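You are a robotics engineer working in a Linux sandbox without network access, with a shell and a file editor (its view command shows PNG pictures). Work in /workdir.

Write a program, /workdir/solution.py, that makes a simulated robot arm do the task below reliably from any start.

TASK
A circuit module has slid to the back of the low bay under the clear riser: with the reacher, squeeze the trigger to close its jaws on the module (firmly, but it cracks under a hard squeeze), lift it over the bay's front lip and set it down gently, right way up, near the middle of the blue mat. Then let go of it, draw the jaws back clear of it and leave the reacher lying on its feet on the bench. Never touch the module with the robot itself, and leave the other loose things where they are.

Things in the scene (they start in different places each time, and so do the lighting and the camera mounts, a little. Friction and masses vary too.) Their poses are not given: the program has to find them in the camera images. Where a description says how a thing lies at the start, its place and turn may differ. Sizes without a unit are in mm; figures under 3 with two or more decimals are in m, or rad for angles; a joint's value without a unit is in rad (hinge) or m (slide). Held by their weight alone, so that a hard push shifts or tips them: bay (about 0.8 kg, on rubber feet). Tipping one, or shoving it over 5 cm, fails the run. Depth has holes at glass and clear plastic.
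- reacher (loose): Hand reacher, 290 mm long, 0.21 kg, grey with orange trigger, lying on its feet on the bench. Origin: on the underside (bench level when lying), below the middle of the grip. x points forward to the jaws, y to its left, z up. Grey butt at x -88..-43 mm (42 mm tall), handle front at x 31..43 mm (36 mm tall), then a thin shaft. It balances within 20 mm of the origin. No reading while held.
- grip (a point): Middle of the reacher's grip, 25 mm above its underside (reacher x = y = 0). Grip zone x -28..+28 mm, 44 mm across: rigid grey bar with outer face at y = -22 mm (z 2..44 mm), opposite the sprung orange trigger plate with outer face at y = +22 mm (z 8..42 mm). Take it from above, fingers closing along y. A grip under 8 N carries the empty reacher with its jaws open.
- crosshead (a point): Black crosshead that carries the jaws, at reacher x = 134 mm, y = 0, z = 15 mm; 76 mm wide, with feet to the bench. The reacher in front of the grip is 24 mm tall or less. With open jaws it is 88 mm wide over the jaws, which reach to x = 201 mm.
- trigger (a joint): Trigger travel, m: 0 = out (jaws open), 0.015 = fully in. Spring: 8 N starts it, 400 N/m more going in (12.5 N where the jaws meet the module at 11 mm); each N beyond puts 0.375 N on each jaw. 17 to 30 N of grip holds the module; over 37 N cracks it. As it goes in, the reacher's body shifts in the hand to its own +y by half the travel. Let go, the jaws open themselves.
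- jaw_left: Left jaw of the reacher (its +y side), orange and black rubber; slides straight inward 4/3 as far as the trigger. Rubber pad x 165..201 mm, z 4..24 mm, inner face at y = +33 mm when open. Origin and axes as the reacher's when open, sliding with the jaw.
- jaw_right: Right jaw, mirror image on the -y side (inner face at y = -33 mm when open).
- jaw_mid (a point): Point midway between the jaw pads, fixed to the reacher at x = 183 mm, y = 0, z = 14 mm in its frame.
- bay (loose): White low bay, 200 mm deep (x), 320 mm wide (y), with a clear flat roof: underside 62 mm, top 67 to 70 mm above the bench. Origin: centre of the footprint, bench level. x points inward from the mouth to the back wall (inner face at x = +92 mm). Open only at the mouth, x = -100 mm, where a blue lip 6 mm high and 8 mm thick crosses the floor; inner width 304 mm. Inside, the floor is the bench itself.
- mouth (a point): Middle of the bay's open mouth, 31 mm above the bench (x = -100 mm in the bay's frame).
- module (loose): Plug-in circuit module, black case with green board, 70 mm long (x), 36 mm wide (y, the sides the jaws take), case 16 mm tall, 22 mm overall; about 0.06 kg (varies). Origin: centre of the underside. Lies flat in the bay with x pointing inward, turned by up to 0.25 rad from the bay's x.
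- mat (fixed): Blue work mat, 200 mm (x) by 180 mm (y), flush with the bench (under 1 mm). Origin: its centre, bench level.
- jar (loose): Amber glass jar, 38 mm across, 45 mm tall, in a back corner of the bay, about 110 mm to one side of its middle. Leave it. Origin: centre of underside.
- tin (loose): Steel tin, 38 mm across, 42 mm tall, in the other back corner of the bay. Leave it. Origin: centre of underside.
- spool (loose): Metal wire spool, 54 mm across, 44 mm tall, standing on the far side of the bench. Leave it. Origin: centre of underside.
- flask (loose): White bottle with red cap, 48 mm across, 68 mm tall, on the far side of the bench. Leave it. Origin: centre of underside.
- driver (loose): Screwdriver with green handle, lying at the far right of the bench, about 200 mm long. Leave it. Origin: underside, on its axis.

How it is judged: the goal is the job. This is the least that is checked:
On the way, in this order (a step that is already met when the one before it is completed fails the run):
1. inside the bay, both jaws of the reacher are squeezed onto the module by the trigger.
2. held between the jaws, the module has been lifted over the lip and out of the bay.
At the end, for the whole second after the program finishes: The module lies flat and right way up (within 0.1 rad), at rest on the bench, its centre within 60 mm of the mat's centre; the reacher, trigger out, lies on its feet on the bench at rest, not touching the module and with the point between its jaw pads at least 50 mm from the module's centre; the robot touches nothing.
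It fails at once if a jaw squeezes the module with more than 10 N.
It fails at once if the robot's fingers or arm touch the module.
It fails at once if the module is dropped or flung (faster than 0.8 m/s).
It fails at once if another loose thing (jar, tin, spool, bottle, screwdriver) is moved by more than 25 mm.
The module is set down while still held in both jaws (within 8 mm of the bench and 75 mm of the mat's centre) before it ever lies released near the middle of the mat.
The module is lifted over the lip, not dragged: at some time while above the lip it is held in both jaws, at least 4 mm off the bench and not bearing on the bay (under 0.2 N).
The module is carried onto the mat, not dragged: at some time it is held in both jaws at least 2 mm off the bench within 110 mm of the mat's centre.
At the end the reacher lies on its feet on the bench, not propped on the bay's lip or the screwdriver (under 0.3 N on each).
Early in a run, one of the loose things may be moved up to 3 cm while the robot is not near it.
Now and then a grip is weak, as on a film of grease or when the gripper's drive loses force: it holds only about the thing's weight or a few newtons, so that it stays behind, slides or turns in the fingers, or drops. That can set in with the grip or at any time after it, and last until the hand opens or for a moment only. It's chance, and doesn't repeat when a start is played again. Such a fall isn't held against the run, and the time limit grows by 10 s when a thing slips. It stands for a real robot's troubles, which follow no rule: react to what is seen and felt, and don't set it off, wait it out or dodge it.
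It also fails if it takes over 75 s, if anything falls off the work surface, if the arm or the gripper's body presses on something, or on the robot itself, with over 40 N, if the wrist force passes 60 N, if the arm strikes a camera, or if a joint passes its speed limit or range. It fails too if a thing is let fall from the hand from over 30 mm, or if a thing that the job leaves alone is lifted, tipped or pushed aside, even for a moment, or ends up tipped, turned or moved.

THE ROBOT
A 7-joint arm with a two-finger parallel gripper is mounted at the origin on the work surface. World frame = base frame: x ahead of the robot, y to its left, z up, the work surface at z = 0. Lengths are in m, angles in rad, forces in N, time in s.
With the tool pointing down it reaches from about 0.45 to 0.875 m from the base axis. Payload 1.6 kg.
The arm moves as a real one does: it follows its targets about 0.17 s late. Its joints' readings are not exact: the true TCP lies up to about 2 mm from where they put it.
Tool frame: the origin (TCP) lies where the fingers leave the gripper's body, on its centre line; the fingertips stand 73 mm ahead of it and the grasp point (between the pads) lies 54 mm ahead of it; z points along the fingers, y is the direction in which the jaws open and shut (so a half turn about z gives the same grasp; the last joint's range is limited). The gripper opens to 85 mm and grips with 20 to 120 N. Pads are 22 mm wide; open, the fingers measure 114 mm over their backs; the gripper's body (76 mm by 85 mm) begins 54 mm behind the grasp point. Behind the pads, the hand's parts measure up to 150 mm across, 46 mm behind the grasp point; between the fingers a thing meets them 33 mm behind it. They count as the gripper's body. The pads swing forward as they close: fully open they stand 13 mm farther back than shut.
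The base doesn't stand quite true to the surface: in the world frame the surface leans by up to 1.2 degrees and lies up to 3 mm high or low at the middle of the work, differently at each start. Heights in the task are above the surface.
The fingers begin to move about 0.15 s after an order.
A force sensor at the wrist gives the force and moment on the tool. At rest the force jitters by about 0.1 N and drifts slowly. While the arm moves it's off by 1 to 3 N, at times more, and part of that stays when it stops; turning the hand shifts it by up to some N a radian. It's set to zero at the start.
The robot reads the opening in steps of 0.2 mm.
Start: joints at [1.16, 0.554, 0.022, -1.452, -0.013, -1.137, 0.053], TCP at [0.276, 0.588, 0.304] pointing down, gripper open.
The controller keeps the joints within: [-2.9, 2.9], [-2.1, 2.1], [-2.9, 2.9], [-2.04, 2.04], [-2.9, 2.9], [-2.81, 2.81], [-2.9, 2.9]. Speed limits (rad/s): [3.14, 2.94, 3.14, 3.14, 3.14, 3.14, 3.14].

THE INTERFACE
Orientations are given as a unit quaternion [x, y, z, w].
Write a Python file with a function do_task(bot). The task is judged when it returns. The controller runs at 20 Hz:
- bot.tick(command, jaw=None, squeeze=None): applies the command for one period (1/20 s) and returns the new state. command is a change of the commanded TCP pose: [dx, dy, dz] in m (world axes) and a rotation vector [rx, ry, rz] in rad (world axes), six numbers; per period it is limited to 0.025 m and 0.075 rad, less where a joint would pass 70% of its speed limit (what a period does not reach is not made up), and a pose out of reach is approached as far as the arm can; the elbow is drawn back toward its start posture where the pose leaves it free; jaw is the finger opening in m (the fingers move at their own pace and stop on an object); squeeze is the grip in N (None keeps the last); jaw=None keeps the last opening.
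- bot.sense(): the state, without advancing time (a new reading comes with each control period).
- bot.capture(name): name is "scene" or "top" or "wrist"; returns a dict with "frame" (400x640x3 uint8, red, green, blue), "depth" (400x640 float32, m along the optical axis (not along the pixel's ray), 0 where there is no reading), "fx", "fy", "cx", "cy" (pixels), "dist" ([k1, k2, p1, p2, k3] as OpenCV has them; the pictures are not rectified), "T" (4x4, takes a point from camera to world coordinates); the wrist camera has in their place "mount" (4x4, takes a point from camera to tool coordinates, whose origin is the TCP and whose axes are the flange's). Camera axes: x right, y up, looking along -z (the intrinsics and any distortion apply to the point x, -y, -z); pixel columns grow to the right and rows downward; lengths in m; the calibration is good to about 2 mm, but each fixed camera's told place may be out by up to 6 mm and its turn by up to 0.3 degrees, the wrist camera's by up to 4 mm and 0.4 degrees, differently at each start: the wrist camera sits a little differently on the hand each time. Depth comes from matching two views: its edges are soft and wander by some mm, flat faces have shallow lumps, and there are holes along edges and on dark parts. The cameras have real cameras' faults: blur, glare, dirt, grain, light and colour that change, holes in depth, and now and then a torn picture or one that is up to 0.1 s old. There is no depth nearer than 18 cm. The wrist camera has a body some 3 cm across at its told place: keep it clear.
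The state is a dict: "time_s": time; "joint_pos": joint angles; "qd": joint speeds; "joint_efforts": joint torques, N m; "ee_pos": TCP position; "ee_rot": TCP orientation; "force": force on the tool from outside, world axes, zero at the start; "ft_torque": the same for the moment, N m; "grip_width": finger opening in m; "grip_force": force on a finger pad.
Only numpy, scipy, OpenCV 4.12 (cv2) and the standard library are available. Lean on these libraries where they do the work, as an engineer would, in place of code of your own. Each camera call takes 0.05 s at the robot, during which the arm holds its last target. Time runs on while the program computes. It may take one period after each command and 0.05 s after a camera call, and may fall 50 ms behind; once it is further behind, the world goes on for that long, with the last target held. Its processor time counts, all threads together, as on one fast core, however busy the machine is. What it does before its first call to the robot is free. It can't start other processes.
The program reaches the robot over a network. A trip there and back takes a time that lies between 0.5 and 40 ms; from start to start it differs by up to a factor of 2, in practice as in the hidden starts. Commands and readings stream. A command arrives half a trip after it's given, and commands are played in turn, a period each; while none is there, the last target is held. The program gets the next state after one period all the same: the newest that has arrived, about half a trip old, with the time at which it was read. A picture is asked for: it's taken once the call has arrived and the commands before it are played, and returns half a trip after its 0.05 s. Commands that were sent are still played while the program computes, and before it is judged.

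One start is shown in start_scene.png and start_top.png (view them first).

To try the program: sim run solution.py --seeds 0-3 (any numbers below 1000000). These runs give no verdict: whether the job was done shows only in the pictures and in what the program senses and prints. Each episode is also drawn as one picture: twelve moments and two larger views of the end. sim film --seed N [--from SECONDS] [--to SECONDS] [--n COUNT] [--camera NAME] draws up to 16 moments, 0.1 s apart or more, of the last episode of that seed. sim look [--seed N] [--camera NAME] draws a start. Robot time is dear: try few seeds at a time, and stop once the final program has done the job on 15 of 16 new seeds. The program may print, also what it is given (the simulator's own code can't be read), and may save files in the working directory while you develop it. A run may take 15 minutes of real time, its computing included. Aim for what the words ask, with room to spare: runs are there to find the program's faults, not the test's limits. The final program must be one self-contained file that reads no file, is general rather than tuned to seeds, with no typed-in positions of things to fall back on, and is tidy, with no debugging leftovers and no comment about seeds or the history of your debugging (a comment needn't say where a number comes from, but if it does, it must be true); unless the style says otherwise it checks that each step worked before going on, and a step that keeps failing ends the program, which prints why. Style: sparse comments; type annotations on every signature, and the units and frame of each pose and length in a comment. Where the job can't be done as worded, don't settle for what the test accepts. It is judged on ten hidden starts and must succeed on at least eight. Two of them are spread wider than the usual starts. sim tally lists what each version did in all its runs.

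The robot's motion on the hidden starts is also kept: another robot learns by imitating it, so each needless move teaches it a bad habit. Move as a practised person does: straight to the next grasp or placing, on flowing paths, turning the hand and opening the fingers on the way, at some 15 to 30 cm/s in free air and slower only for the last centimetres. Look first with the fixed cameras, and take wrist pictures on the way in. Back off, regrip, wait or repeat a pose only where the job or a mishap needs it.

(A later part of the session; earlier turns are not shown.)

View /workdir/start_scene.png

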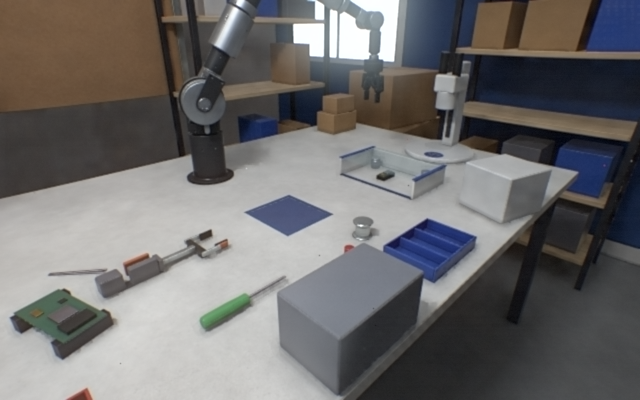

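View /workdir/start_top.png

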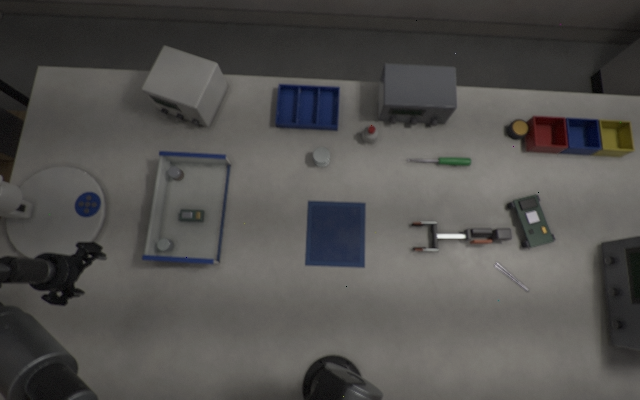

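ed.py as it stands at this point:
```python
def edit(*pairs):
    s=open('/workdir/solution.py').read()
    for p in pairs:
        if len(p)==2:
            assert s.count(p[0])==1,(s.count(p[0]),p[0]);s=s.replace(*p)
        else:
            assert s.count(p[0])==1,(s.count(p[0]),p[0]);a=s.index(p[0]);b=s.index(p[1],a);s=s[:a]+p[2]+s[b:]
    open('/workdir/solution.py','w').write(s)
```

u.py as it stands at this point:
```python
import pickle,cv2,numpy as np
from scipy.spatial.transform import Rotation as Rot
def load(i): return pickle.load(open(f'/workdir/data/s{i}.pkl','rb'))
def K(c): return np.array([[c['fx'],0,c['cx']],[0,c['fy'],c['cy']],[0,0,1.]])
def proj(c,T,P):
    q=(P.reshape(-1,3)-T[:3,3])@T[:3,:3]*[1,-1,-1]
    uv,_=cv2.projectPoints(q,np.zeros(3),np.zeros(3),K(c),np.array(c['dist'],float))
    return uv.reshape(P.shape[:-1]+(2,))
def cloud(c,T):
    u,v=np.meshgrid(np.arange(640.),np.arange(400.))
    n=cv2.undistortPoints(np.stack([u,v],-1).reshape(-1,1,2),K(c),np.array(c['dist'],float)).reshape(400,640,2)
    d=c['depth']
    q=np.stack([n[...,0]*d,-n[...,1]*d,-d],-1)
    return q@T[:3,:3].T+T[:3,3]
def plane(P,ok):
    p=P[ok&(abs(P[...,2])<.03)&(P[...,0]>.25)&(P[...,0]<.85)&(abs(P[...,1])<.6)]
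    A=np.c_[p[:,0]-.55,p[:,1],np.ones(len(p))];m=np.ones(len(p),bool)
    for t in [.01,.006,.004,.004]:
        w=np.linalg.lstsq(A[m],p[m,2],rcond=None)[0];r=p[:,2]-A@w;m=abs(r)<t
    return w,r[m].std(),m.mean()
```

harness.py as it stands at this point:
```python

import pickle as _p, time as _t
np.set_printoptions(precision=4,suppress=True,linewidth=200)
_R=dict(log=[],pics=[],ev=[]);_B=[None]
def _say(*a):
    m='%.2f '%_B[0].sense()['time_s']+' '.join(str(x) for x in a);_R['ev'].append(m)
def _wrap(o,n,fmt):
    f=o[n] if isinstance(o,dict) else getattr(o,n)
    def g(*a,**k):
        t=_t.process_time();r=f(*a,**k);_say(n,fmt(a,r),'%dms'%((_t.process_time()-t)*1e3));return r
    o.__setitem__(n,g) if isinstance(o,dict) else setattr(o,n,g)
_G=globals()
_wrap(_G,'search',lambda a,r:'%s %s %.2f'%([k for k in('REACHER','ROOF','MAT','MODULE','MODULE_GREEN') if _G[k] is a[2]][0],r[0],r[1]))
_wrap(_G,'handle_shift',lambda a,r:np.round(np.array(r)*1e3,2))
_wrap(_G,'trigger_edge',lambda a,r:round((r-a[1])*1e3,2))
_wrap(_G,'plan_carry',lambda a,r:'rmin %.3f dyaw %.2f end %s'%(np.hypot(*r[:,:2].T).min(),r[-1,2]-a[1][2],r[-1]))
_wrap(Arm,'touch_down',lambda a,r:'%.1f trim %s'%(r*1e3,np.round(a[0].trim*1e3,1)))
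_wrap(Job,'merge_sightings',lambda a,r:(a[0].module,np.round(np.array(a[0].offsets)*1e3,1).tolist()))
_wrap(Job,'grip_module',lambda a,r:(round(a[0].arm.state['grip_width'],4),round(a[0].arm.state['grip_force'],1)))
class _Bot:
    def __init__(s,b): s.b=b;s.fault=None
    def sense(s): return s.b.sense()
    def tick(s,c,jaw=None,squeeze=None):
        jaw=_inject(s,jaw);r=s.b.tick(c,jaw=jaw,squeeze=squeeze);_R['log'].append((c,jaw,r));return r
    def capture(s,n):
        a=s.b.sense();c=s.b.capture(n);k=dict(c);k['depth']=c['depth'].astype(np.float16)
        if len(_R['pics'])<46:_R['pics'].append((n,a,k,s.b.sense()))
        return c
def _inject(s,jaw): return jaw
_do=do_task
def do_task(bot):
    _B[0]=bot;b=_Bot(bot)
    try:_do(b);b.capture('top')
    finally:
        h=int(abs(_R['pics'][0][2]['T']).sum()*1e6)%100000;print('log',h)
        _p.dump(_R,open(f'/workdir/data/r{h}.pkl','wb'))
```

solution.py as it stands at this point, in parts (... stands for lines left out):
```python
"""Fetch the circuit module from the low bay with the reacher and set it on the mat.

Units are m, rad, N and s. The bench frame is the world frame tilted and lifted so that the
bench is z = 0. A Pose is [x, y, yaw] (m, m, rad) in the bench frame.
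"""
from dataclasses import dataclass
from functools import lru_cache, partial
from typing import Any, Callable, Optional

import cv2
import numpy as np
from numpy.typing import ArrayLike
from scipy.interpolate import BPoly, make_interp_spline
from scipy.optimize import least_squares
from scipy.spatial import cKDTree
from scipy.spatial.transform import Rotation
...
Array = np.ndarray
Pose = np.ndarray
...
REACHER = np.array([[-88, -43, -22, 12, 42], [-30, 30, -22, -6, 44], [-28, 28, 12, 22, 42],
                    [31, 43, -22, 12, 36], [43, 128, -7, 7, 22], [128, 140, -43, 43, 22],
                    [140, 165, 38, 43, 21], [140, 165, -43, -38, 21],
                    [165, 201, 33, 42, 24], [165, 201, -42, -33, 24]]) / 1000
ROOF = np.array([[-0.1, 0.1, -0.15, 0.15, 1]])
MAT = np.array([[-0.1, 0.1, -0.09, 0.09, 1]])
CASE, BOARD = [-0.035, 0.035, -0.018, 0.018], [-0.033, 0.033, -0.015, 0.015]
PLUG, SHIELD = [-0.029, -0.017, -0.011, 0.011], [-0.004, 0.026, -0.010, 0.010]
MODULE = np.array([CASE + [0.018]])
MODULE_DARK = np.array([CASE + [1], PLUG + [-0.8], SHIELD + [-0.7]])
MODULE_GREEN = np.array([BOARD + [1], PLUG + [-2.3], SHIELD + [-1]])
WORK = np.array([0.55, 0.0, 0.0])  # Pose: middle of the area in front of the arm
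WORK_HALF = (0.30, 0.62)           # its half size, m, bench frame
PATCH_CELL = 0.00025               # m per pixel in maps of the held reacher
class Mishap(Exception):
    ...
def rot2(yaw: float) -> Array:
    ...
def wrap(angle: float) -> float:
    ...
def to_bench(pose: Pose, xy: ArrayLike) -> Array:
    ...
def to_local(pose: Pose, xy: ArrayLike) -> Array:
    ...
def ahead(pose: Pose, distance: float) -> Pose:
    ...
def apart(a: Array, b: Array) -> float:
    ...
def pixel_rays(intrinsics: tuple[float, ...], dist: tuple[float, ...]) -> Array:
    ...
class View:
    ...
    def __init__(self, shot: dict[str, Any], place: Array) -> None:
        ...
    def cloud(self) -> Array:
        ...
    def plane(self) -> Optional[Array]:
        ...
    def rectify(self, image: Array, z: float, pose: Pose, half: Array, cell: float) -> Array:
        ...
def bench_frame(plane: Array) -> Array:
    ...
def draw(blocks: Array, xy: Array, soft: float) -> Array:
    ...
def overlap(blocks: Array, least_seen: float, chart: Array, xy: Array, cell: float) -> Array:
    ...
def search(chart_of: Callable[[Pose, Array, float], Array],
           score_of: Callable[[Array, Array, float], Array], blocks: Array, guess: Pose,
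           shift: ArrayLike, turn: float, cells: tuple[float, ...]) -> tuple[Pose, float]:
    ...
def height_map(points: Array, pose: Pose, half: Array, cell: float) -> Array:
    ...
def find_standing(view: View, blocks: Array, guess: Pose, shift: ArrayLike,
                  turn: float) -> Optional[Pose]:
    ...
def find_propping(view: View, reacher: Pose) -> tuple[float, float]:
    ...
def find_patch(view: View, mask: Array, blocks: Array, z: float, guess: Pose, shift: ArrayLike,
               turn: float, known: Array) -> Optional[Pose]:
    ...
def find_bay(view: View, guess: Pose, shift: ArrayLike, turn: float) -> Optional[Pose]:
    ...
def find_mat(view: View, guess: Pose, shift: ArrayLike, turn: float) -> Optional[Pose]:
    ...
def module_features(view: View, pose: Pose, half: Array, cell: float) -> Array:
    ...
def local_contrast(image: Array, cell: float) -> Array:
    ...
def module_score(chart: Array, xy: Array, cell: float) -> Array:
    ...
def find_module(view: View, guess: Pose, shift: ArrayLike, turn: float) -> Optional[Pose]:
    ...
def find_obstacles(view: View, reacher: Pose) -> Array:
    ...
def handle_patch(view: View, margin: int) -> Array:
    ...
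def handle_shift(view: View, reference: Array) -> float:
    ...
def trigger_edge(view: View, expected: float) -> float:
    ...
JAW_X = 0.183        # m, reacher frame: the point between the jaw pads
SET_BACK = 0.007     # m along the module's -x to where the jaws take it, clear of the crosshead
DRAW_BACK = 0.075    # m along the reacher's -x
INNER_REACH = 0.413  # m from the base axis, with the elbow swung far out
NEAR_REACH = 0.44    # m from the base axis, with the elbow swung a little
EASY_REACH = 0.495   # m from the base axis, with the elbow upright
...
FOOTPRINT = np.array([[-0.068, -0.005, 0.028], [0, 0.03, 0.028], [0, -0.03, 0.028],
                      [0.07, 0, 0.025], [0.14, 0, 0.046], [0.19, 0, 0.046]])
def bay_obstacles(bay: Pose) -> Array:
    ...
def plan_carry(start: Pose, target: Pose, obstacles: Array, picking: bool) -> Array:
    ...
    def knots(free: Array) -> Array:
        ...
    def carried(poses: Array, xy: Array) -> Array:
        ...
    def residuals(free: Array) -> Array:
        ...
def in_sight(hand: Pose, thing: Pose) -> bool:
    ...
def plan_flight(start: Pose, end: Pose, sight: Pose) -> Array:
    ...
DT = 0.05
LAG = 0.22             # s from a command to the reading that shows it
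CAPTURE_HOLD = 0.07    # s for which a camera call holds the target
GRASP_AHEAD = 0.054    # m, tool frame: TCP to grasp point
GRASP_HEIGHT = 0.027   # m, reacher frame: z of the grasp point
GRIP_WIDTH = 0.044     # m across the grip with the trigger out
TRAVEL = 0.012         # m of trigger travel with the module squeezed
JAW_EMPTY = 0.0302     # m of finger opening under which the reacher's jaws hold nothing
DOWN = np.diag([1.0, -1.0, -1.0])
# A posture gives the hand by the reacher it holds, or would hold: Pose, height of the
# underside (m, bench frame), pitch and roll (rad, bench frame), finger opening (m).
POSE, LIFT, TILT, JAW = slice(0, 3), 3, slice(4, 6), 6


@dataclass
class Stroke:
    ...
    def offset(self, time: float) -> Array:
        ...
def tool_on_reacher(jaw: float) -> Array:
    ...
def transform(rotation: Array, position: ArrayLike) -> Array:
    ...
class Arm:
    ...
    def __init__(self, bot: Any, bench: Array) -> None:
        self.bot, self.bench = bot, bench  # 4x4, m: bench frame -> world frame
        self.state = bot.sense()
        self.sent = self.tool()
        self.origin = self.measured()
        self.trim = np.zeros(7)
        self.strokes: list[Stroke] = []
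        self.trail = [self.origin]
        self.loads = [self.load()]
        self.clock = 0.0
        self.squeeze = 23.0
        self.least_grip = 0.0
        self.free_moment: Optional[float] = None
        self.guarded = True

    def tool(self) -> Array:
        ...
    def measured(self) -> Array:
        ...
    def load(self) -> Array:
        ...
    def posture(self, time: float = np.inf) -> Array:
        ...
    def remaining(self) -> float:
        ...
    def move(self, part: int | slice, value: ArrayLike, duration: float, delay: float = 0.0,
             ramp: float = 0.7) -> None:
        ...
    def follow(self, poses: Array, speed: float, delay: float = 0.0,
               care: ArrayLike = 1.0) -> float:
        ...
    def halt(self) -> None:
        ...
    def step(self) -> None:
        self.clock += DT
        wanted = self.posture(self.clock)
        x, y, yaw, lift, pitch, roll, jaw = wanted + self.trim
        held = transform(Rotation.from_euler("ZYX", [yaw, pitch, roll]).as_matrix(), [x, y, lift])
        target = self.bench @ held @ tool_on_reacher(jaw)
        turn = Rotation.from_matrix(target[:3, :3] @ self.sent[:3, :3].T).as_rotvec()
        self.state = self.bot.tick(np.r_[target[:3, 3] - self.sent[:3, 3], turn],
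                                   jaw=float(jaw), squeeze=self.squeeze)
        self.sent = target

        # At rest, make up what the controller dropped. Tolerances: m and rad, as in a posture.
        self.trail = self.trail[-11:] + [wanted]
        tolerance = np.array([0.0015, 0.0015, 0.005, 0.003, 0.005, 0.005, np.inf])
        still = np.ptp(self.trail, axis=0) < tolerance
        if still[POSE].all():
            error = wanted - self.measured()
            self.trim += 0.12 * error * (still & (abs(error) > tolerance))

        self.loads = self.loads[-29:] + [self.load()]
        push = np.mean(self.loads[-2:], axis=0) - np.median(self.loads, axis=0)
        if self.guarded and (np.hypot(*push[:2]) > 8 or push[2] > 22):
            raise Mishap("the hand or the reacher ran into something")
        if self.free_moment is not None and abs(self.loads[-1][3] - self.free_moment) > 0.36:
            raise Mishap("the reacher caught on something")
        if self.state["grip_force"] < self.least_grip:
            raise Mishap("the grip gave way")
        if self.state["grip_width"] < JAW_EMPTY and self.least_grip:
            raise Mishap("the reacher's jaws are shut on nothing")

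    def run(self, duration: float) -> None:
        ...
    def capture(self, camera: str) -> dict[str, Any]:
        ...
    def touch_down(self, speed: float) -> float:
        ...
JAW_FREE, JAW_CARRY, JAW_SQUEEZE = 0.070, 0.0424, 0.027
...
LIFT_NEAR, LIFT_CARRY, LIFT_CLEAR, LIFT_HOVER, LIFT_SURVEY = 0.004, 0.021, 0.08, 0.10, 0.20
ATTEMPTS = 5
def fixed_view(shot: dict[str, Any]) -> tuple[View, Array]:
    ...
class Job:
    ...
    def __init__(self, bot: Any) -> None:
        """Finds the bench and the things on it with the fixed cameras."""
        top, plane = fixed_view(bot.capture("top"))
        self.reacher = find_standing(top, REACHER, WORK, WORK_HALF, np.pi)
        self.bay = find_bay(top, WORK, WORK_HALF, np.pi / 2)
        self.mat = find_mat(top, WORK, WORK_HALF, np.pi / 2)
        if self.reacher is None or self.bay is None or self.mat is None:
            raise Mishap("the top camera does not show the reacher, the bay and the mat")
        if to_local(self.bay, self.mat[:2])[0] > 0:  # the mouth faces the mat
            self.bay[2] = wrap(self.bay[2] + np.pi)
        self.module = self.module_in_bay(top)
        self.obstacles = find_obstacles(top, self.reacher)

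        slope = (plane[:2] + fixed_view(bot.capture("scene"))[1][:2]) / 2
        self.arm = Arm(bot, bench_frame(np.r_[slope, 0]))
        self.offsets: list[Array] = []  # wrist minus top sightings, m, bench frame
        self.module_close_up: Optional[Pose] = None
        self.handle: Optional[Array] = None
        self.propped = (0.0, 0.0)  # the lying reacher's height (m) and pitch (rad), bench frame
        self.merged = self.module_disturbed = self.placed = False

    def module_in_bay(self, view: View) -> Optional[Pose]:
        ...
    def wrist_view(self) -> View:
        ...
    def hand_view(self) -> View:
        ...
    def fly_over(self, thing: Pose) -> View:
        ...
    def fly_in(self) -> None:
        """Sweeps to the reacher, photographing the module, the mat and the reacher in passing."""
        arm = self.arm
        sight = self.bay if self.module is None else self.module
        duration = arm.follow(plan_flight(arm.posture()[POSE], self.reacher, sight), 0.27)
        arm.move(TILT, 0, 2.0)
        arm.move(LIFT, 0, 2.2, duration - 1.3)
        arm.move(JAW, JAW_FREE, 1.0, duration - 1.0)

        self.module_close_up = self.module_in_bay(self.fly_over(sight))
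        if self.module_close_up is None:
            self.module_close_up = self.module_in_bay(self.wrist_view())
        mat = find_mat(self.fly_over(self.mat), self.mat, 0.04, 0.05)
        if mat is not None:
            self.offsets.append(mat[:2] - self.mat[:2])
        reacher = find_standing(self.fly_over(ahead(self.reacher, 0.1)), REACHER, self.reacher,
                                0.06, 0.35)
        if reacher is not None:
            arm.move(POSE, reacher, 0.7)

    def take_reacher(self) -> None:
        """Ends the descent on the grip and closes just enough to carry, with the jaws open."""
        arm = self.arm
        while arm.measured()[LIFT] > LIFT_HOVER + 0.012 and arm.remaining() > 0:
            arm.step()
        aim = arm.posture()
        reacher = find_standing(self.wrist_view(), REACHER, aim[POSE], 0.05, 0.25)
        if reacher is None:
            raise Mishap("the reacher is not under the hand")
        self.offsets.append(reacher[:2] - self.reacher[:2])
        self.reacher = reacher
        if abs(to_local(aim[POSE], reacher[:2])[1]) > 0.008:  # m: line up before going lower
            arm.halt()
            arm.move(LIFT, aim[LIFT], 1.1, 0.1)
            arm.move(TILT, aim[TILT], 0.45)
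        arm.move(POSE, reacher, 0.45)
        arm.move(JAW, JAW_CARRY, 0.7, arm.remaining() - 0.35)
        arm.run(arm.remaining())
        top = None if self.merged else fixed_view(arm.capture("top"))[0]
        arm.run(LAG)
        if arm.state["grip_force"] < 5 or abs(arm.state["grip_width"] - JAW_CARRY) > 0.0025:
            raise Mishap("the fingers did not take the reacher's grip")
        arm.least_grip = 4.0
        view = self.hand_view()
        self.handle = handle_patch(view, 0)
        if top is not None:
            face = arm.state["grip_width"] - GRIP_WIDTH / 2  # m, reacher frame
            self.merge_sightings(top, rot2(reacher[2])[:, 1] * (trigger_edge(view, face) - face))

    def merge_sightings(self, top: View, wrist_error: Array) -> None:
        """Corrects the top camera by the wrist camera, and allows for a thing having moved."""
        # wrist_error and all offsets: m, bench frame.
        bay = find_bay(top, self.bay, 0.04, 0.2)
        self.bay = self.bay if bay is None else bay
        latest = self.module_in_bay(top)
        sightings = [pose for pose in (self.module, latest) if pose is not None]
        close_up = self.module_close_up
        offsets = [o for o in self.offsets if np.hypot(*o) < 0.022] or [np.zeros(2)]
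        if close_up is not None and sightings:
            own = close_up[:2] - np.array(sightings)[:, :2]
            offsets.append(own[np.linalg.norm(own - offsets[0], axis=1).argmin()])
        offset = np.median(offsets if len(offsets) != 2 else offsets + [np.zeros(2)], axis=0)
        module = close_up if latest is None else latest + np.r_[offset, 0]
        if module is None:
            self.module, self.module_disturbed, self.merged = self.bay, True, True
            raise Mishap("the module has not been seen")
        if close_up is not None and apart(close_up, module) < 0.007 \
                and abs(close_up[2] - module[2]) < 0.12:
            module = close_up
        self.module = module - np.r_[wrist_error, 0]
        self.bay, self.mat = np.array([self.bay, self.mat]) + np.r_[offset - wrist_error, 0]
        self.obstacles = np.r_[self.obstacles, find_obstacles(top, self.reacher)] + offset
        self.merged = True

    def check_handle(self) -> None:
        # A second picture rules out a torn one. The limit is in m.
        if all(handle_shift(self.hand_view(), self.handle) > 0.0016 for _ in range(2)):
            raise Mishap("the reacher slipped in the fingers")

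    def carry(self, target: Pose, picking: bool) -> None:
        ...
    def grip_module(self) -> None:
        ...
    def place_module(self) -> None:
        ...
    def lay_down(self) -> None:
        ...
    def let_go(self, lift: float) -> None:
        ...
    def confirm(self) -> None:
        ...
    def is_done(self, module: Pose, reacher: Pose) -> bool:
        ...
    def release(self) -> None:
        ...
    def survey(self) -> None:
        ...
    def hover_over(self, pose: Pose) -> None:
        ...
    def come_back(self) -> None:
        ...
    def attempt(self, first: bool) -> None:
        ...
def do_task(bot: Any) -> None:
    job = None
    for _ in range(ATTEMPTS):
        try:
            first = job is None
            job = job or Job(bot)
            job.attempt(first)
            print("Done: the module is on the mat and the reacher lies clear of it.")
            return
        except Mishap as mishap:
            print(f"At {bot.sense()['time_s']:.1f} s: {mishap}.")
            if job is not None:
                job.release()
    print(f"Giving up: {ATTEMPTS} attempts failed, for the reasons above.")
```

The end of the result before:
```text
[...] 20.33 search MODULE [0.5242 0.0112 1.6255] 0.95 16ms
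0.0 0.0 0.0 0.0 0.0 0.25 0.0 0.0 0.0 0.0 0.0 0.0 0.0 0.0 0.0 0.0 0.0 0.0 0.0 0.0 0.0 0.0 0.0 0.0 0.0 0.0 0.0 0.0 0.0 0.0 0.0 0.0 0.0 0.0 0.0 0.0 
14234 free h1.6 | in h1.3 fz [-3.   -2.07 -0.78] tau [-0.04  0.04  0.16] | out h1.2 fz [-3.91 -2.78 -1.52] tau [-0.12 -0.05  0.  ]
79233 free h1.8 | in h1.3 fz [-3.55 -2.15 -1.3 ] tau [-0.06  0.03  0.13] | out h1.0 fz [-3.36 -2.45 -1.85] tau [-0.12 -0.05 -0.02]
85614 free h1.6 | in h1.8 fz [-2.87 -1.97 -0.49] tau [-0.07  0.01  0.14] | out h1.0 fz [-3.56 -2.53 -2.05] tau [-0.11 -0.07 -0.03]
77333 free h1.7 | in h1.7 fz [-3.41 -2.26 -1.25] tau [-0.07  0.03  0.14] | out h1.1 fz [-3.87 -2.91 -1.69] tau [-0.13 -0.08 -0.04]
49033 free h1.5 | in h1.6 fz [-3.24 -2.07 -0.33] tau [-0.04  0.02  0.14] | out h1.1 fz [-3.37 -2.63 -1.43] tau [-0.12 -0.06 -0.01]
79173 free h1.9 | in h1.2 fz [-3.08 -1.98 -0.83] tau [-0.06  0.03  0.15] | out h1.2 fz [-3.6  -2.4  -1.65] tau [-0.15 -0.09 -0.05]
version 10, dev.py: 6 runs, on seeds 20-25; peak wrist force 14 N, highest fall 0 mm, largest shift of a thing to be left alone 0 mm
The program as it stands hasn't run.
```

```bash
cd /workdir; python3 - <<'E'
from ed import edit
edit(
("        self.offsets: list[Array] = []  # wrist minus top sightings, m, bench frame\n",
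 "        self.heading = self.reacher[:2] - self.arm.origin[:2]  # the first flight, m, bench frame\n        self.mat_close_up: Optional[Pose] = None\n"),
("        mat = find_mat(self.fly_over","        reacher = find_standing(self.fly_over","        self.mat_close_up = find_mat(self.fly_over(self.mat), self.mat, 0.04, 0.05)\n"),
("        self.offsets.append(reacher[:2] - self.reacher[:2])\n",""),
("        latest = self.module_in_bay(top)\n","    def check_handle",'''        latest, close_up = self.module_in_bay(top), self.module_close_up
        sightings = [pose[:2] for pose in (self.module, latest) if pose is not None]
        offsets = [] if self.mat_close_up is None else [self.mat_close_up[:2] - self.mat[:2]]
        if close_up is not None and sightings:
            own = close_up[:2] - np.array(sightings)
            offsets.append(own[np.linalg.norm(own - sum(offsets), axis=1).argmin()])
        # A stale picture puts things too far along the flight, so the hindmost offset counts.
        offset = min(offsets, key=self.heading.dot, default=np.zeros(2))
        self.bay, self.mat = np.array([self.bay, self.mat]) + np.r_[offset - wrist_error, 0]
        self.obstacles = np.r_[self.obstacles, find_obstacles(top, self.reacher)] + offset
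        self.merged = True

        module = close_up if latest is None else latest + np.r_[offset, 0]
        if module is None:
            self.module, self.module_disturbed = self.bay, True
            raise Mishap("the module has not been seen")
        if close_up is not None and apart(close_up, module) < 0.008 \\
                and abs(close_up[2] - module[2]) < 0.12:
            module = close_up
        self.module = module - np.r_[wrist_error, 0]

'''),
("""        self.reacher = find_standing(top""","""        scene, scene_plane = fixed_view(bot.capture("scene"))
        self.reacher = find_standing(top"""),
("""        if self.reacher is None or self.bay""","""        if self.mat is None:
            self.mat = find_mat(scene, WORK, WORK_HALF, np.pi / 2)
        if self.reacher is None or self.bay"""),
("the top camera does not show the reacher","the fixed cameras do not show the reacher"),
("""        slope = (plane[:2] + fixed_view(bot.capture("scene"))[1][:2]) / 2
        self.arm = Arm(bot, bench_frame(np.r_[slope, 0]))""","""        self.arm = Arm(bot, bench_frame(np.r_[(plane + scene_plane)[:2] / 2, 0]))"""),
("        self.squeeze = 23.0\n",""),
("squeeze=self.squeeze","squeeze=SQUEEZE"),
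("DOWN = np.diag","SQUEEZE = 23.0         # N: mid-range for holding the module, well short of cracking it\nDOWN = np.diag"),
("from typing import Any, Callable, Optional","from typing import Any, Callable, Optional"),
("""    print(f"Giving up""","""    if job is not None:
        job.arm.guarded = False
        job.arm.run(job.arm.remaining())
    print(f"Giving up"""),
)
E
sed -i 's/np.round(np.array(a\[0\].offsets)\*1e3,1).tolist()/a[0].module_close_up/' harness.py
cat > t3.py <<'E'
import solution as S
from solution import *
from u import load
np.set_printoptions(precision=3,suppress=True)
_s=S.search
def search(*a):
    p,s=_s(*a);print(p[:2],'%.2f'%s,end=' | ');return p,s
S.search=search
for i in range(16):
    d=load(i);v=fixed_view(d['top'])[0];m=find_mat(v,WORK,WORK_HALF,np.pi/2);find_mat(fixed_view(d['scene'])[0],WORK,WORK_HALF,np.pi/2)
    r=find_standing(v,REACHER,WORK,WORK_HALF,np.pi)
    c=v.cloud();v.depth=np.where((np.hypot(c[...,0]-m[0],c[...,1]-m[1])<.15)|(abs(to_local(r,c[...,:2])-[.056,0])<[.17,.06]).all(2),0,v.depth);print('decoys',end=' ')
    find_mat(v,WORK,WORK_HALF,np.pi/2);find_standing(v,REACHER,WORK,WORK_HALF,np.pi);print()
E
python3 t3.py; awk 'length>100' solution.py; wc -l solution.py; sed -n '/^# -* planning/,$p' solution.py
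```

```text
[0.499 0.011] 0.93 | [0.49  0.009] 0.94 | [ 0.418 -0.297] 0.91 | decoys [0.849 0.118] 0.70 | [ 0.855 -0.334] 0.44 | 
[0.476 0.013] 0.99 | [ 0.476 -0.008] 0.87 | [ 0.558 -0.303] 0.91 | decoys [0.844 0.127] 0.79 | [0.415 0.38 ] 0.48 | 
[0.518 0.018] 0.98 | [0.512 0.018] 0.98 | [ 0.546 -0.228] 0.92 | decoys [0.838 0.118] 0.78 | [ 0.663 -0.053] 0.66 | 
[0.508 0.035] 0.99 | [0.508 0.039] 0.99 | [ 0.601 -0.293] 0.93 | decoys [0.847 0.113] 0.59 | [0.782 0.468] 0.55 | 
[0.538 0.002] 0.98 | [0.538 0.003] 0.99 | [ 0.488 -0.4  ] 0.90 | decoys [0.844 0.119] 0.78 | [ 0.819 -0.288] 0.62 | 
[0.488 0.039] 0.99 | [0.485 0.036] 0.97 | [ 0.538 -0.373] 0.91 | decoys [0.853 0.114] 0.68 | [0.621 0.289] 0.37 | 
[0.452 0.048] 0.98 | [0.46  0.046] 0.98 | [ 0.54  -0.256] 0.92 | decoys [0.847 0.119] 0.73 | [ 0.697 -0.068] 0.71 | 
[0.523 0.032] 0.99 | [0.526 0.034] 0.99 | [ 0.575 -0.328] 0.91 | decoys [0.842 0.118] 0.72 | [ 0.82  -0.281] 0.63 | 
[0.501 0.03 ] 0.98 | [0.506 0.032] 0.98 | [ 0.518 -0.222] 0.91 | decoys [0.852 0.119] 0.77 | [ 0.823 -0.3  ] 0.58 | 
[0.521 0.013] 0.98 | [0.511 0.011] 0.98 | [ 0.558 -0.233] 0.92 | decoys [0.86  0.117] 0.77 | [0.306 0.376] 0.43 | 
[ 0.519 -0.001] 0.99 | [0.526 0.002] 0.97 | [ 0.59  -0.382] 0.90 | decoys [0.849 0.113] 0.74 | [ 0.798 -0.106] 0.63 | 
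[0.485 0.046] 0.99 | [0.488 0.041] 0.99 | [ 0.44  -0.337] 0.91 | decoys [0.844 0.121] 0.68 | [0.352 0.372] 0.50 | 
[0.543 0.011] 0.99 | [0.542 0.008] 0.98 | [ 0.506 -0.382] 0.91 | decoys [0.845 0.118] 0.78 | [ 0.655 -0.081] 0.55 | 
[0.449 0.05 ] 0.99 | [0.442 0.046] 0.98 | [ 0.529 -0.242] 0.93 | decoys [0.847 0.119] 0.76 | [0.792 0.505] 0.55 | 
[0.505 0.063] 0.98 | [0.505 0.06 ] 0.99 | [ 0.464 -0.405] 0.93 | decoys [0.832 0.133] 0.73 | [0.77  0.032] 0.62 | 
[0.458 0.03 ] 0.97 | [0.454 0.033] 0.98 | [ 0.514 -0.236] 0.91 | decoys [0.832 0.131] 0.71 | [ 0.809 -0.118] 0.58 | 
889 solution.py
# ---------------------------------------------------------------- planning

JAW_X = 0.183        # m, reacher frame: the point between the jaw pads
SET_BACK = 0.007     # m along the module's -x to where the jaws take it, clear of the crosshead
DRAW_BACK = 0.075    # m along the reacher's -x
INNER_REACH = 0.413  # m from the base axis, with the elbow swung far out
NEAR_REACH = 0.44    # m from the base axis, with the elbow swung a little
EASY_REACH = 0.495   # m from the base axis, with the elbow upright
# Discs [x, y, radius] that cover the reacher and the fingers: m, reacher frame.
FOOTPRINT = np.array([[-0.068, -0.005, 0.028], [0, 0.03, 0.028], [0, -0.03, 0.028],
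                      [0.07, 0, 0.025], [0.14, 0, 0.046], [0.19, 0, 0.046]])


def bay_obstacles(bay: Pose) -> Array:
    # Walls and the things in the back corners, m: bay frame here, returned in the bench frame.
    t = np.linspace(-1, 1, 41)
    ring = 0.03 * np.c_[np.cos(np.pi * t), np.sin(np.pi * t)]
    side = np.r_[np.c_[0.1 * t, np.full_like(t, 0.154)], ring + [0.06, 0.11]]
    return to_bench(bay, np.r_[side, side * [1, -1]])


def plan_carry(start: Pose, target: Pose, obstacles: Array, picking: bool) -> Array:
    """Reacher Poses along a smooth path that brings the jaws onto the target.

    The reacher turns away from the target's yaw as far as reach and obstacles demand.
    """
    tree = cKDTree(obstacles)  # m, bench frame
    basis = BPoly(np.eye(6)[:, None, :], [0, 1])(np.linspace(0, 1, 25))
    first = ahead(start, JAW_X)
    last = np.r_[target[:2], first[2] + wrap(target[2] - first[2])]

    def knots(free: Array) -> Array:
        # Control Poses of the point between the jaws.
        return np.vstack([first, free[:-1].reshape(-1, 3), np.r_[last[:2], free[-1]]])

    def carried(poses: Array, xy: Array) -> Array:
        # xy: m, reacher frame -> m, bench frame, for each Pose of the point between the jaws.
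        z = np.exp(1j * poses[:, 2:]) * (xy[:, 0] - JAW_X + 1j * xy[:, 1])
        return poses[:, None, :2] + np.dstack([z.real, z.imag])

    def residuals(free: Array) -> Array:
        control = knots(free)
        poses = basis @ control
        if not picking:
            poses = np.vstack([poses, ahead(poses[-1], -DRAW_BACK)])
        radius = np.hypot(*carried(poses, np.zeros((1, 2)))[:, 0].T)
        gap = tree.query(carried(poses, FOOTPRINT), distance_upper_bound=0.1)[0] - FOOTPRINT[:, 2]
        ends = carried(control, np.array([[0, 0], [JAW_X, 0]]))
        return np.r_[np.diff(ends, axis=0).ravel(), 0.7 * np.diff(ends, 2, axis=0).ravel(),
                     25 * (INNER_REACH - radius).clip(0), 3 * (NEAR_REACH - radius).clip(0),
                     0.35 * (EASY_REACH - radius).clip(0), 12 * (0.025 - gap).clip(0).ravel(),
                     0.2 * np.diff(control[:, 2]),
                     (0.9 if picking else 0.2) * (control[-1, 2] - last[2]),
                     picking * 2.0 * to_local(last, control[-2, :2])[1]]

    straight = np.r_[np.linspace(first, last, 6)[1:-1].ravel(), last[2]]
    poses = basis @ knots(least_squares(residuals, straight, ftol=1e-3, max_nfev=40).x)
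    return np.array([ahead(pose, -JAW_X) for pose in poses])


def in_sight(hand: Pose, thing: Pose) -> bool:
    x, y = to_local(hand, thing[:2])  # m, in the frame of the hand's Pose
    return -0.05 < x < 0.045 and abs(y) < 0.16


def plan_flight(start: Pose, end: Pose, sight: Pose) -> Array:
    """Poses along the shallowest arc around the base from which the wrist camera sees `sight`."""
    t = np.linspace(0, 1, 40)[:, None]
    middle = (start[:2] + end[:2]) / 2  # m, bench frame
    yaw = start[2] + (1 - (1 - t) ** 2) * wrap(end[2] - start[2])
    for radius in np.arange(0.54, 0.71, 0.02):  # m from the base axis, half way
        bulge = middle * max(radius / np.hypot(*middle) - 1, 0)
        poses = np.c_[(1 - t) * start[:2] + t * end[:2] + 4 * t * (1 - t) * bulge, yaw]
        if sum(in_sight(pose, sight) for pose in poses) > 1:
            break
    return poses


# ---------------------------------------------------------------- moving

DT = 0.05
LAG = 0.22             # s from a command to the reading that shows it
CAPTURE_HOLD = 0.07    # s for which a camera call holds the target
GRASP_AHEAD = 0.054    # m, tool frame: TCP to grasp point
GRASP_HEIGHT = 0.027   # m, reacher frame: z of the grasp point
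GRIP_WIDTH = 0.044     # m across the grip with the trigger out
TRAVEL = 0.012         # m of trigger travel with the module squeezed
JAW_EMPTY = 0.0302     # m of finger opening under which the reacher's jaws hold nothing
SQUEEZE = 23.0         # N: mid-range for holding the module, well short of cracking it
DOWN = np.diag([1.0, -1.0, -1.0])
# A posture gives the hand by the reacher it holds, or would hold: Pose, height of the
# underside (m, bench frame), pitch and roll (rad, bench frame), finger opening (m).
POSE, LIFT, TILT, JAW = slice(0, 3), 3, slice(4, 6), 6


@dataclass
class Stroke:
    """One eased change of posture. Strokes that overlap in time add up to a flowing move."""
    start: float
    duration: float
    path: Callable[[float], Array]
    ramp: float = 0.7

    def offset(self, time: float) -> Array:
        ramp = min(self.ramp, self.duration / 2)
        t = np.clip(time - self.start, 0, self.duration)
        rise, fall = min(t, ramp), max(t - self.duration + ramp, 0)
        eased = ramp / np.pi * (np.sin(np.pi * fall / ramp) - np.sin(np.pi * rise / ramp))
        return self.path((t - (rise + fall - eased) / 2) / (self.duration - ramp))


def tool_on_reacher(jaw: float) -> Array:
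    # 4x4, m: tool frame -> reacher frame, at a finger opening of `jaw` m.
    travel = np.clip(GRIP_WIDTH - jaw, 0, TRAVEL)
    swing = np.interp(jaw, [0.032, 0.0424, 0.058], [0.0012, 0, -0.003])  # of the pads, m, tool z
    return transform(DOWN, [0, -travel / 2, GRASP_HEIGHT + GRASP_AHEAD + swing])


def transform(rotation: Array, position: ArrayLike) -> Array:
    # position: m, in the frame that the 4x4 result maps to.
    return np.vstack([np.c_[rotation, position], [0, 0, 0, 1]])


class Arm:
    """Plays strokes and watches the wrist force and the grip meanwhile."""

    def __init__(self, bot: Any, bench: Array) -> None:
        self.bot, self.bench = bot, bench  # 4x4, m: bench frame -> world frame
        self.state = bot.sense()
        self.sent = self.tool()
        self.origin = self.measured()
        self.trim = np.zeros(7)
        self.strokes: list[Stroke] = []
        self.trail = [self.origin]
        self.loads = [self.load()]
        self.clock = 0.0
        self.least_grip = 0.0
        self.free_moment: Optional[float] = None
        self.guarded = True

    def tool(self) -> Array:
        # 4x4, m: tool frame -> world frame, as read.
        return transform(Rotation.from_quat(self.state["ee_rot"]).as_matrix(), self.state["ee_pos"])

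    def measured(self) -> Array:
        jaw = self.state["grip_width"]
        held = np.linalg.inv(self.bench) @ self.tool() @ np.linalg.inv(tool_on_reacher(jaw))
        yaw, pitch, roll = Rotation.from_matrix(held[:3, :3]).as_euler("ZYX")
        return np.array([held[0, 3], held[1, 3], yaw, held[2, 3], pitch, roll, jaw])

    def load(self) -> Array:
        # Force (N, world axes) and the moment that pitches the reacher (N m).
        return np.r_[self.state["force"], self.tool()[:3, 1] @ self.state["ft_torque"]]

    def posture(self, time: float = np.inf) -> Array:
        return self.origin + sum(stroke.offset(time) for stroke in self.strokes)

    def remaining(self) -> float:
        return max([s.start + s.duration for s in self.strokes], default=0.0) - self.clock

    def move(self, part: int | slice, value: ArrayLike, duration: float, delay: float = 0.0,
             ramp: float = 0.7) -> None:
        change = np.zeros((2, 7))
        change[1, part] = value - self.posture()[part]
        change[1, 2] = wrap(change[1, 2])
        self.strokes.append(Stroke(self.clock + max(delay, 0), duration,
                                   make_interp_spline([0, 1], change, k=1), ramp))

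    def follow(self, poses: Array, speed: float, delay: float = 0.0,
               care: ArrayLike = 1.0) -> float:
        """Queues a path of Poses at speed / care m/s; returns the time until its end."""
        steps = np.diff(poses, axis=0)
        radius = np.hypot(*poses[:, :2].T).clip(None, EASY_REACH)
        # Turning, and swinging the elbow close to the base, count as extra length, m.
        length = np.r_[0, np.cumsum(care * np.linalg.norm(
            np.c_[steps * [1, 1, 0.25], 2 * np.diff(radius)], axis=1) + 1e-6)]
        change = np.c_[poses - poses[0], np.zeros((len(poses), 4))]
        duration = length[-1] / speed + 0.7
        self.strokes.append(Stroke(self.clock + delay, duration,
                                   make_interp_spline(length / length[-1], change)))
        return delay + duration

    def halt(self) -> None:
        self.origin, self.strokes = self.posture(self.clock), []

    def step(self) -> None:
        self.clock += DT
        wanted = self.posture(self.clock)
        x, y, yaw, lift, pitch, roll, jaw = wanted + self.trim
        held = transform(Rotation.from_euler("ZYX", [yaw, pitch, roll]).as_matrix(), [x, y, lift])
        target = self.bench @ held @ tool_on_reacher(jaw)
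        turn = Rotation.from_matrix(target[:3, :3] @ self.sent[:3, :3].T).as_rotvec()
        self.state = self.bot.tick(np.r_[target[:3, 3] - self.sent[:3, 3], turn],
                                   jaw=float(jaw), squeeze=SQUEEZE)
        self.sent = target

        # At rest, make up what the controller dropped. Tolerances: m and rad, as in a posture.
        self.trail = self.trail[-11:] + [wanted]
        tolerance = np.array([0.0015, 0.0015, 0.005, 0.003, 0.005, 0.005, np.inf])
        still = np.ptp(self.trail, axis=0) < tolerance
        if still[POSE].all():
            error = wanted - self.measured()
            self.trim += 0.12 * error * (still & (abs(error) > tolerance))

        self.loads = self.loads[-29:] + [self.load()]
        push = np.mean(self.loads[-2:], axis=0) - np.median(self.loads, axis=0)
        if self.guarded and (np.hypot(*push[:2]) > 8 or push[2] > 22):
            raise Mishap("the hand or the reacher ran into something")
        if self.free_moment is not None and abs(self.loads[-1][3] - self.free_moment) > 0.36:
            raise Mishap("the reacher caught on something")
        if self.state["grip_force"] < self.least_grip:
            raise Mishap("the grip gave way")
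        if self.state["grip_width"] < JAW_EMPTY and self.least_grip:
            raise Mishap("the reacher's jaws are shut on nothing")

    def run(self, duration: float) -> None:
        for _ in range(round(duration / DT)):
            self.step()

    def capture(self, camera: str) -> dict[str, Any]:
        """Takes a picture, spreading the time it holds the arm over the steps around it."""
        if self.remaining() > 0:
            self.clock += CAPTURE_HOLD / 2
            self.step()
            self.clock += CAPTURE_HOLD / 2
        before, then = self.tool(), self.state["time_s"]
        shot = self.bot.capture(camera)
        self.state = self.bot.sense()
        if "mount" in shot:  # the picture is one period older than the new reading
            share = DT / max(self.state["time_s"] - then, DT)
            shot["T"] = (share * before + (1 - share) * self.tool()) @ shot["mount"]
        return shot

    def touch_down(self, speed: float) -> float:
        """Sinks at `speed` m/s until the load is borne; returns that height, m, bench frame."""
        depth = 0.014  # m
        self.move(LIFT, self.posture()[LIFT] - depth, depth / speed, ramp=0.1)
        while self.remaining() > 0:
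            self.step()
            change = self.loads[-1] - np.median(self.loads[-9:-1], axis=0)
            if change[2] > 2.0 or abs(change[3]) > 0.11:
                self.halt()
                self.origin[LIFT] = self.measured()[LIFT] + 0.0003
                return self.origin[LIFT]
        raise Mishap("the bench was not felt")


# ---------------------------------------------------------------- the job

# Finger openings, m: clear of the grip, carrying with the jaws open, squeezing the trigger.
JAW_FREE, JAW_CARRY, JAW_SQUEEZE = 0.070, 0.0424, 0.027
# Heights of the reacher's underside, m, bench frame.
LIFT_NEAR, LIFT_CARRY, LIFT_CLEAR, LIFT_HOVER, LIFT_SURVEY = 0.004, 0.021, 0.08, 0.10, 0.20
ATTEMPTS = 5


def fixed_view(shot: dict[str, Any]) -> tuple[View, Array]:
    """A fixed camera's view, placed over the bench as it sees it, and that plane."""
    view = View(shot, shot["T"])
    plane = view.plane()
    if plane is None:
        raise Mishap("a fixed camera does not show the bench")
    view.place = np.linalg.inv(bench_frame(plane)) @ view.place
    return view, plane


class Job:
    reacher: Pose
    bay: Pose
    mat: Pose
    module: Pose
    obstacles: Array  # points, m, bench frame

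    def __init__(self, bot: Any) -> None:
        """Finds the bench and the things on it with the fixed cameras."""
        top, plane = fixed_view(bot.capture("top"))
        scene, scene_plane = fixed_view(bot.capture("scene"))
        self.reacher = find_standing(top, REACHER, WORK, WORK_HALF, np.pi)
        self.bay = find_bay(top, WORK, WORK_HALF, np.pi / 2)
        self.mat = find_mat(top, WORK, WORK_HALF, np.pi / 2)
        if self.mat is None:
            self.mat = find_mat(scene, WORK, WORK_HALF, np.pi / 2)
        if self.reacher is None or self.bay is None or self.mat is None:
            raise Mishap("the fixed cameras do not show the reacher, the bay and the mat")
        if to_local(self.bay, self.mat[:2])[0] > 0:  # the mouth faces the mat
            self.bay[2] = wrap(self.bay[2] + np.pi)
        self.module = self.module_in_bay(top)
        self.obstacles = find_obstacles(top, self.reacher)

        self.arm = Arm(bot, bench_frame(np.r_[(plane + scene_plane)[:2] / 2, 0]))
        self.heading = self.reacher[:2] - self.arm.origin[:2]  # the first flight, m, bench frame
        self.mat_close_up: Optional[Pose] = None
        self.module_close_up: Optional[Pose] = None
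        self.handle: Optional[Array] = None
        self.propped = (0.0, 0.0)  # the lying reacher's height (m) and pitch (rad), bench frame
        self.merged = self.module_disturbed = self.placed = False

    def module_in_bay(self, view: View) -> Optional[Pose]:
        return find_module(view, self.bay, (0.07, 0.11), 0.6)

    def wrist_view(self) -> View:
        shot = self.arm.capture("wrist")
        view = View(shot, np.linalg.inv(self.arm.bench) @ shot["T"])
        z = view.cloud()[::5, ::5, 2][view.depth[::5, ::5] > 0]
        if np.sum(abs(z) < 0.015) > 500:
            view.place[2, 3] -= np.median(z[abs(z) < 0.015])
        return view

    def hand_view(self) -> View:
        shot = self.arm.capture("wrist")
        return View(shot, tool_on_reacher(self.arm.state["grip_width"]) @ shot["mount"])

    def fly_over(self, thing: Pose) -> View:
        arm = self.arm
        while arm.remaining() > 1.7:
            hand = arm.measured()[POSE]
            if in_sight(hand, thing) or to_local(hand, thing[:2])[0] > 0.07:  # m: passed
                break
            arm.step()
        return self.wrist_view()

    def fly_in(self) -> None:
        """Sweeps to the reacher, photographing the module, the mat and the reacher in passing."""
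        arm = self.arm
        sight = self.bay if self.module is None else self.module
        duration = arm.follow(plan_flight(arm.posture()[POSE], self.reacher, sight), 0.27)
        arm.move(TILT, 0, 2.0)
        arm.move(LIFT, 0, 2.2, duration - 1.3)
        arm.move(JAW, JAW_FREE, 1.0, duration - 1.0)

        self.module_close_up = self.module_in_bay(self.fly_over(sight))
        if self.module_close_up is None:
            self.module_close_up = self.module_in_bay(self.wrist_view())
        self.mat_close_up = find_mat(self.fly_over(self.mat), self.mat, 0.04, 0.05)
        reacher = find_standing(self.fly_over(ahead(self.reacher, 0.1)), REACHER, self.reacher,
                                0.06, 0.35)
        if reacher is not None:
            arm.move(POSE, reacher, 0.7)

    def take_reacher(self) -> None:
        """Ends the descent on the grip and closes just enough to carry, with the jaws open."""
        arm = self.arm
        while arm.measured()[LIFT] > LIFT_HOVER + 0.012 and arm.remaining() > 0:
            arm.step()
        aim = arm.posture()
        reacher = find_standing(self.wrist_view(), REACHER, aim[POSE], 0.05, 0.25)
        if reacher is None:
            raise Mishap("the reacher is not under the hand")
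        self.reacher = reacher
        if abs(to_local(aim[POSE], reacher[:2])[1]) > 0.008:  # m: line up before going lower
            arm.halt()
            arm.move(LIFT, aim[LIFT], 1.1, 0.1)
            arm.move(TILT, aim[TILT], 0.45)
        arm.move(POSE, reacher, 0.45)
        arm.move(JAW, JAW_CARRY, 0.7, arm.remaining() - 0.35)
        arm.run(arm.remaining())
        top = None if self.merged else fixed_view(arm.capture("top"))[0]
        arm.run(LAG)
        if arm.state["grip_force"] < 5 or abs(arm.state["grip_width"] - JAW_CARRY) > 0.0025:
            raise Mishap("the fingers did not take the reacher's grip")
        arm.least_grip = 4.0
        view = self.hand_view()
        self.handle = handle_patch(view, 0)
        if top is not None:
            face = arm.state["grip_width"] - GRIP_WIDTH / 2  # m, reacher frame
            self.merge_sightings(top, rot2(reacher[2])[:, 1] * (trigger_edge(view, face) - face))

    def merge_sightings(self, top: View, wrist_error: Array) -> None:
        """Corrects the top camera by the wrist camera, and allows for a thing having moved."""
        # wrist_error and all offsets: m, bench frame.
        bay = find_bay(top, self.bay, 0.04, 0.2)
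        self.bay = self.bay if bay is None else bay
        latest, close_up = self.module_in_bay(top), self.module_close_up
        sightings = [pose[:2] for pose in (self.module, latest) if pose is not None]
        offsets = [] if self.mat_close_up is None else [self.mat_close_up[:2] - self.mat[:2]]
        if close_up is not None and sightings:
            own = close_up[:2] - np.array(sightings)
            offsets.append(own[np.linalg.norm(own - sum(offsets), axis=1).argmin()])
        # A stale picture puts things too far along the flight, so the hindmost offset counts.
        offset = min(offsets, key=self.heading.dot, default=np.zeros(2))
        self.bay, self.mat = np.array([self.bay, self.mat]) + np.r_[offset - wrist_error, 0]
        self.obstacles = np.r_[self.obstacles, find_obstacles(top, self.reacher)] + offset
        self.merged = True

        module = close_up if latest is None else latest + np.r_[offset, 0]
        if module is None:
            self.module, self.module_disturbed = self.bay, True
            raise Mishap("the module has not been seen")
        if close_up is not None and apart(close_up, module) < 0.008 \
                and abs(close_up[2] - module[2]) < 0.12:
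            module = close_up
        self.module = module - np.r_[wrist_error, 0]

    def check_handle(self) -> None:
        # A second picture rules out a torn one. The limit is in m.
        if all(handle_shift(self.hand_view(), self.handle) > 0.0016 for _ in range(2)):
            raise Mishap("the reacher slipped in the fingers")

    def carry(self, target: Pose, picking: bool) -> None:
        """Lifts the reacher, takes its jaws over the lip to the target, and lowers it there."""
        arm = self.arm
        start = arm.posture()
        obstacles = np.r_[self.obstacles, bay_obstacles(self.bay)]
        path = plan_carry(start[POSE], ahead(target, -SET_BACK), obstacles, picking)
        floor = 0.0 if picking else max(start[LIFT] - 0.0015, 0.0)  # m, bench frame
        astride = picking and not any(self.propped) and np.ptp(path[:, :2], axis=0).max() < 0.02
        arm.move(LIFT, floor + (LIFT_NEAR if astride else LIFT_CARRY), 0.55)
        arm.move(TILT, 0, 0.55)
        inside = [to_local(self.bay, ahead(pose, JAW_X)[:2])[0] for pose in path]  # m, bay frame
        care = np.interp(inside[1:], [-0.15, -0.06], [1, 1.7 if picking else 2.2])
        duration = arm.follow(path, 0.23 if picking else 0.20, 0.3, care)
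        arm.move(LIFT, floor + LIFT_NEAR, 0.6, duration - (0.6 if astride else 0.3))

        # The grip is looked at once lifted, at the lip, and whenever the load seems to change.
        gate = -0.19 if picking else -0.06  # x of the jaws, m, bay frame
        arm.run(0.55)
        self.check_handle()
        checked, load, passed = arm.clock, np.median(arm.loads[-4:], axis=0), astride
        moment = load[3]
        while arm.remaining() > 0.15:
            arm.free_moment = moment if arm.remaining() > 0.3 else None
            arm.step()
            jaws = ahead(arm.measured()[POSE], JAW_X)
            if not picking:
                self.module = ahead(jaws, SET_BACK)
            self.module_disturbed |= apart(jaws, self.module) < 0.08
            at_lip = not passed and (to_local(self.bay, jaws[:2])[0] > gate) == picking
            change = abs(np.mean(arm.loads[-6:], axis=0) - load)
            if at_lip or ((change > [2.5, 2.5, 1.4, 0.09]).any() and arm.clock > checked + 0.5):
                self.check_handle()
                checked, passed = arm.clock, passed or at_lip
                load = np.median(arm.loads[-10:], axis=0)
        arm.free_moment = None
        self.check_handle()

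    def grip_module(self) -> None:
        arm = self.arm
        self.carry(self.module, picking=True)
        self.module_disturbed = True
        arm.move(LIFT, arm.touch_down(0.007) + 0.0012, 0.1)
        arm.move(JAW, JAW_SQUEEZE, 0.8, ramp=0.2)
        arm.run(arm.remaining() + 0.1)
        if arm.state["grip_width"] > 0.0365 or arm.state["grip_force"] < 17:
            raise Mishap("the jaws did not close on the module")
        arm.least_grip = 14.0
        self.handle = handle_patch(self.hand_view(), 0)

    def place_module(self) -> None:
        arm = self.arm
        spot = to_local(self.bay, self.mat[:2])  # m, bay frame
        spot[0] = min(spot[0], -0.16)
        self.carry(np.r_[to_bench(self.bay, spot), arm.posture()[2]], picking=False)
        arm.touch_down(0.006)
        arm.least_grip = 4.0
        arm.move(JAW, JAW_CARRY, 0.6, ramp=0.2)
        self.placed = True
        arm.run(arm.remaining())

    def lay_down(self) -> None:
        """Draws the open jaws back off the module and leaves the reacher on the bench."""
        arm = self.arm
        start = arm.posture()
        arm.move(LIFT, max(start[LIFT] + 0.001, 0.002), 0.3)
        arm.move(POSE, ahead(start[POSE], -DRAW_BACK), 1.0)
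        arm.run(arm.remaining() - 0.1)
        arm.touch_down(0.006)
        self.let_go(LIFT_CLEAR)
        arm.run(arm.remaining() + LAG)

    def let_go(self, lift: float) -> None:
        # Opens the fingers and starts to rise to `lift`, m, bench frame.
        arm = self.arm
        arm.least_grip, self.handle = 0.0, None
        self.reacher = arm.posture()[POSE]
        arm.move(JAW, JAW_FREE, 0.5)
        arm.run(0.35)
        arm.move(LIFT, lift, 0.45 + lift / 0.2)

    def confirm(self) -> None:
        close_up = self.wrist_view()
        reacher = find_standing(close_up, REACHER, self.reacher, 0.03, 0.15)
        scene = fixed_view(self.arm.capture("scene"))[0]
        scene.least_seen = 0.25
        module = find_standing(scene, MODULE, self.module, 0.03, 0.2)
        if module is None or reacher is None or not self.is_done(module, reacher) \
                or any(find_propping(close_up, reacher)):
            raise Mishap("the module and the reacher are not seen lying as they were left")

    def is_done(self, module: Pose, reacher: Pose) -> bool:
        # Distances in m along the bench.
        return self.placed and apart(module, self.mat) < 0.045 \
            and apart(module, ahead(reacher, JAW_X)) > 0.062

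    def release(self) -> None:
        """Stops, sets down whatever is still held, and starts to rise."""
        arm = self.arm
        arm.halt()
        arm.guarded, arm.least_grip, arm.free_moment = False, 0.0, None
        if arm.posture()[JAW] < GRIP_WIDTH + 0.005:
            arm.move(POSE, arm.measured()[POSE], 0.15, ramp=0.01)  # take back the lead
            arm.run(0.15 + LAG)
            free = arm.loads[-1][2]
            arm.move(LIFT, 0.001, 0.2 + abs(arm.posture()[LIFT]) / 0.02, ramp=0.2)
            while arm.remaining() > 0 and arm.loads[-1][2] < free + 6 \
                    and arm.state["grip_force"] > 0.5:
                arm.step()
            arm.halt()
            arm.origin[LIFT] = arm.measured()[LIFT]
            self.let_go(LIFT_HOVER)
        else:
            arm.origin[LIFT] = min(arm.measured()[LIFT], arm.origin[LIFT] + 0.02)
            arm.move(LIFT, max(LIFT_HOVER, arm.origin[LIFT]), 0.8)
        arm.run(0.5)
        arm.guarded = True

    def survey(self) -> None:
        """Finds the reacher anew with the wrist camera, and the module if it may have moved."""
        arm = self.arm
        if self.module_disturbed:
            self.hover_over(ahead(np.r_[self.module[:2], self.reacher[2]], -0.02))
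            view = self.wrist_view()
            module = find_module(view, self.module, 0.11, 0.9)
            if module is None:
                raise Mishap("the module is not to be seen lying right way up")
            self.module, self.module_disturbed = module, False
            self.placed &= apart(module, self.mat) < 0.045
            arm.move(POSE, self.reacher, 0.7 + apart(module, self.reacher) / 0.25)
            arm.move(LIFT, LIFT_HOVER, arm.remaining())
        arm.run(arm.remaining() + 0.1)
        view = self.wrist_view()
        reacher = find_standing(view, REACHER, self.reacher, 0.08, 0.5)
        if reacher is None:
            self.hover_over(ahead(self.reacher, 0.03))
            view = self.wrist_view()
            reacher = find_standing(view, REACHER, self.reacher, 0.16, 0.9)
        if reacher is None:
            raise Mishap("the reacher is not to be seen lying on its feet")
        self.reacher, self.propped = reacher, find_propping(view, reacher)

    def hover_over(self, pose: Pose) -> None:
        arm = self.arm
        duration = 0.9 + apart(pose, arm.posture()) / 0.27
        arm.move(POSE, pose, duration)
        arm.move(LIFT, LIFT_SURVEY, duration)
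        arm.run(arm.remaining() + LAG)

    def come_back(self) -> None:
        arm = self.arm
        travel = 0.4 + apart(self.reacher, arm.posture()) / 0.2
        arm.move(POSE, self.reacher, travel)
        lift, pitch = self.propped
        arm.move(TILT, np.array([pitch, 0]), travel)
        arm.move(JAW, JAW_FREE, travel)
        arm.move(LIFT, lift, 0.6 + arm.posture()[LIFT] / 0.13, travel - 0.6)

    def attempt(self, first: bool) -> None:
        if first:
            self.fly_in()
        else:
            self.survey()
            if self.is_done(self.module, self.reacher) and not any(self.propped):
                return
            self.come_back()
        self.take_reacher()
        if not self.placed:
            self.grip_module()
            self.place_module()
        self.lay_down()
        self.confirm()


def do_task(bot: Any) -> None:
    job = None
    for _ in range(ATTEMPTS):
        try:
            first = job is None
            job = job or Job(bot)
            job.attempt(first)
            print("Done: the module is on the mat and the reacher lies clear of it.")
            return
        except Mishap as mishap:
            print(f"At {bot.sense()['time_s']:.1f} s: {mishap}.")
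            if job is not None:
                job.release()
    if job is not None:
        job.arm.guarded = False
        job.arm.run(job.arm.remaining())
    print(f"Giving up: {ATTEMPTS} attempts failed, for the reasons above.")
```

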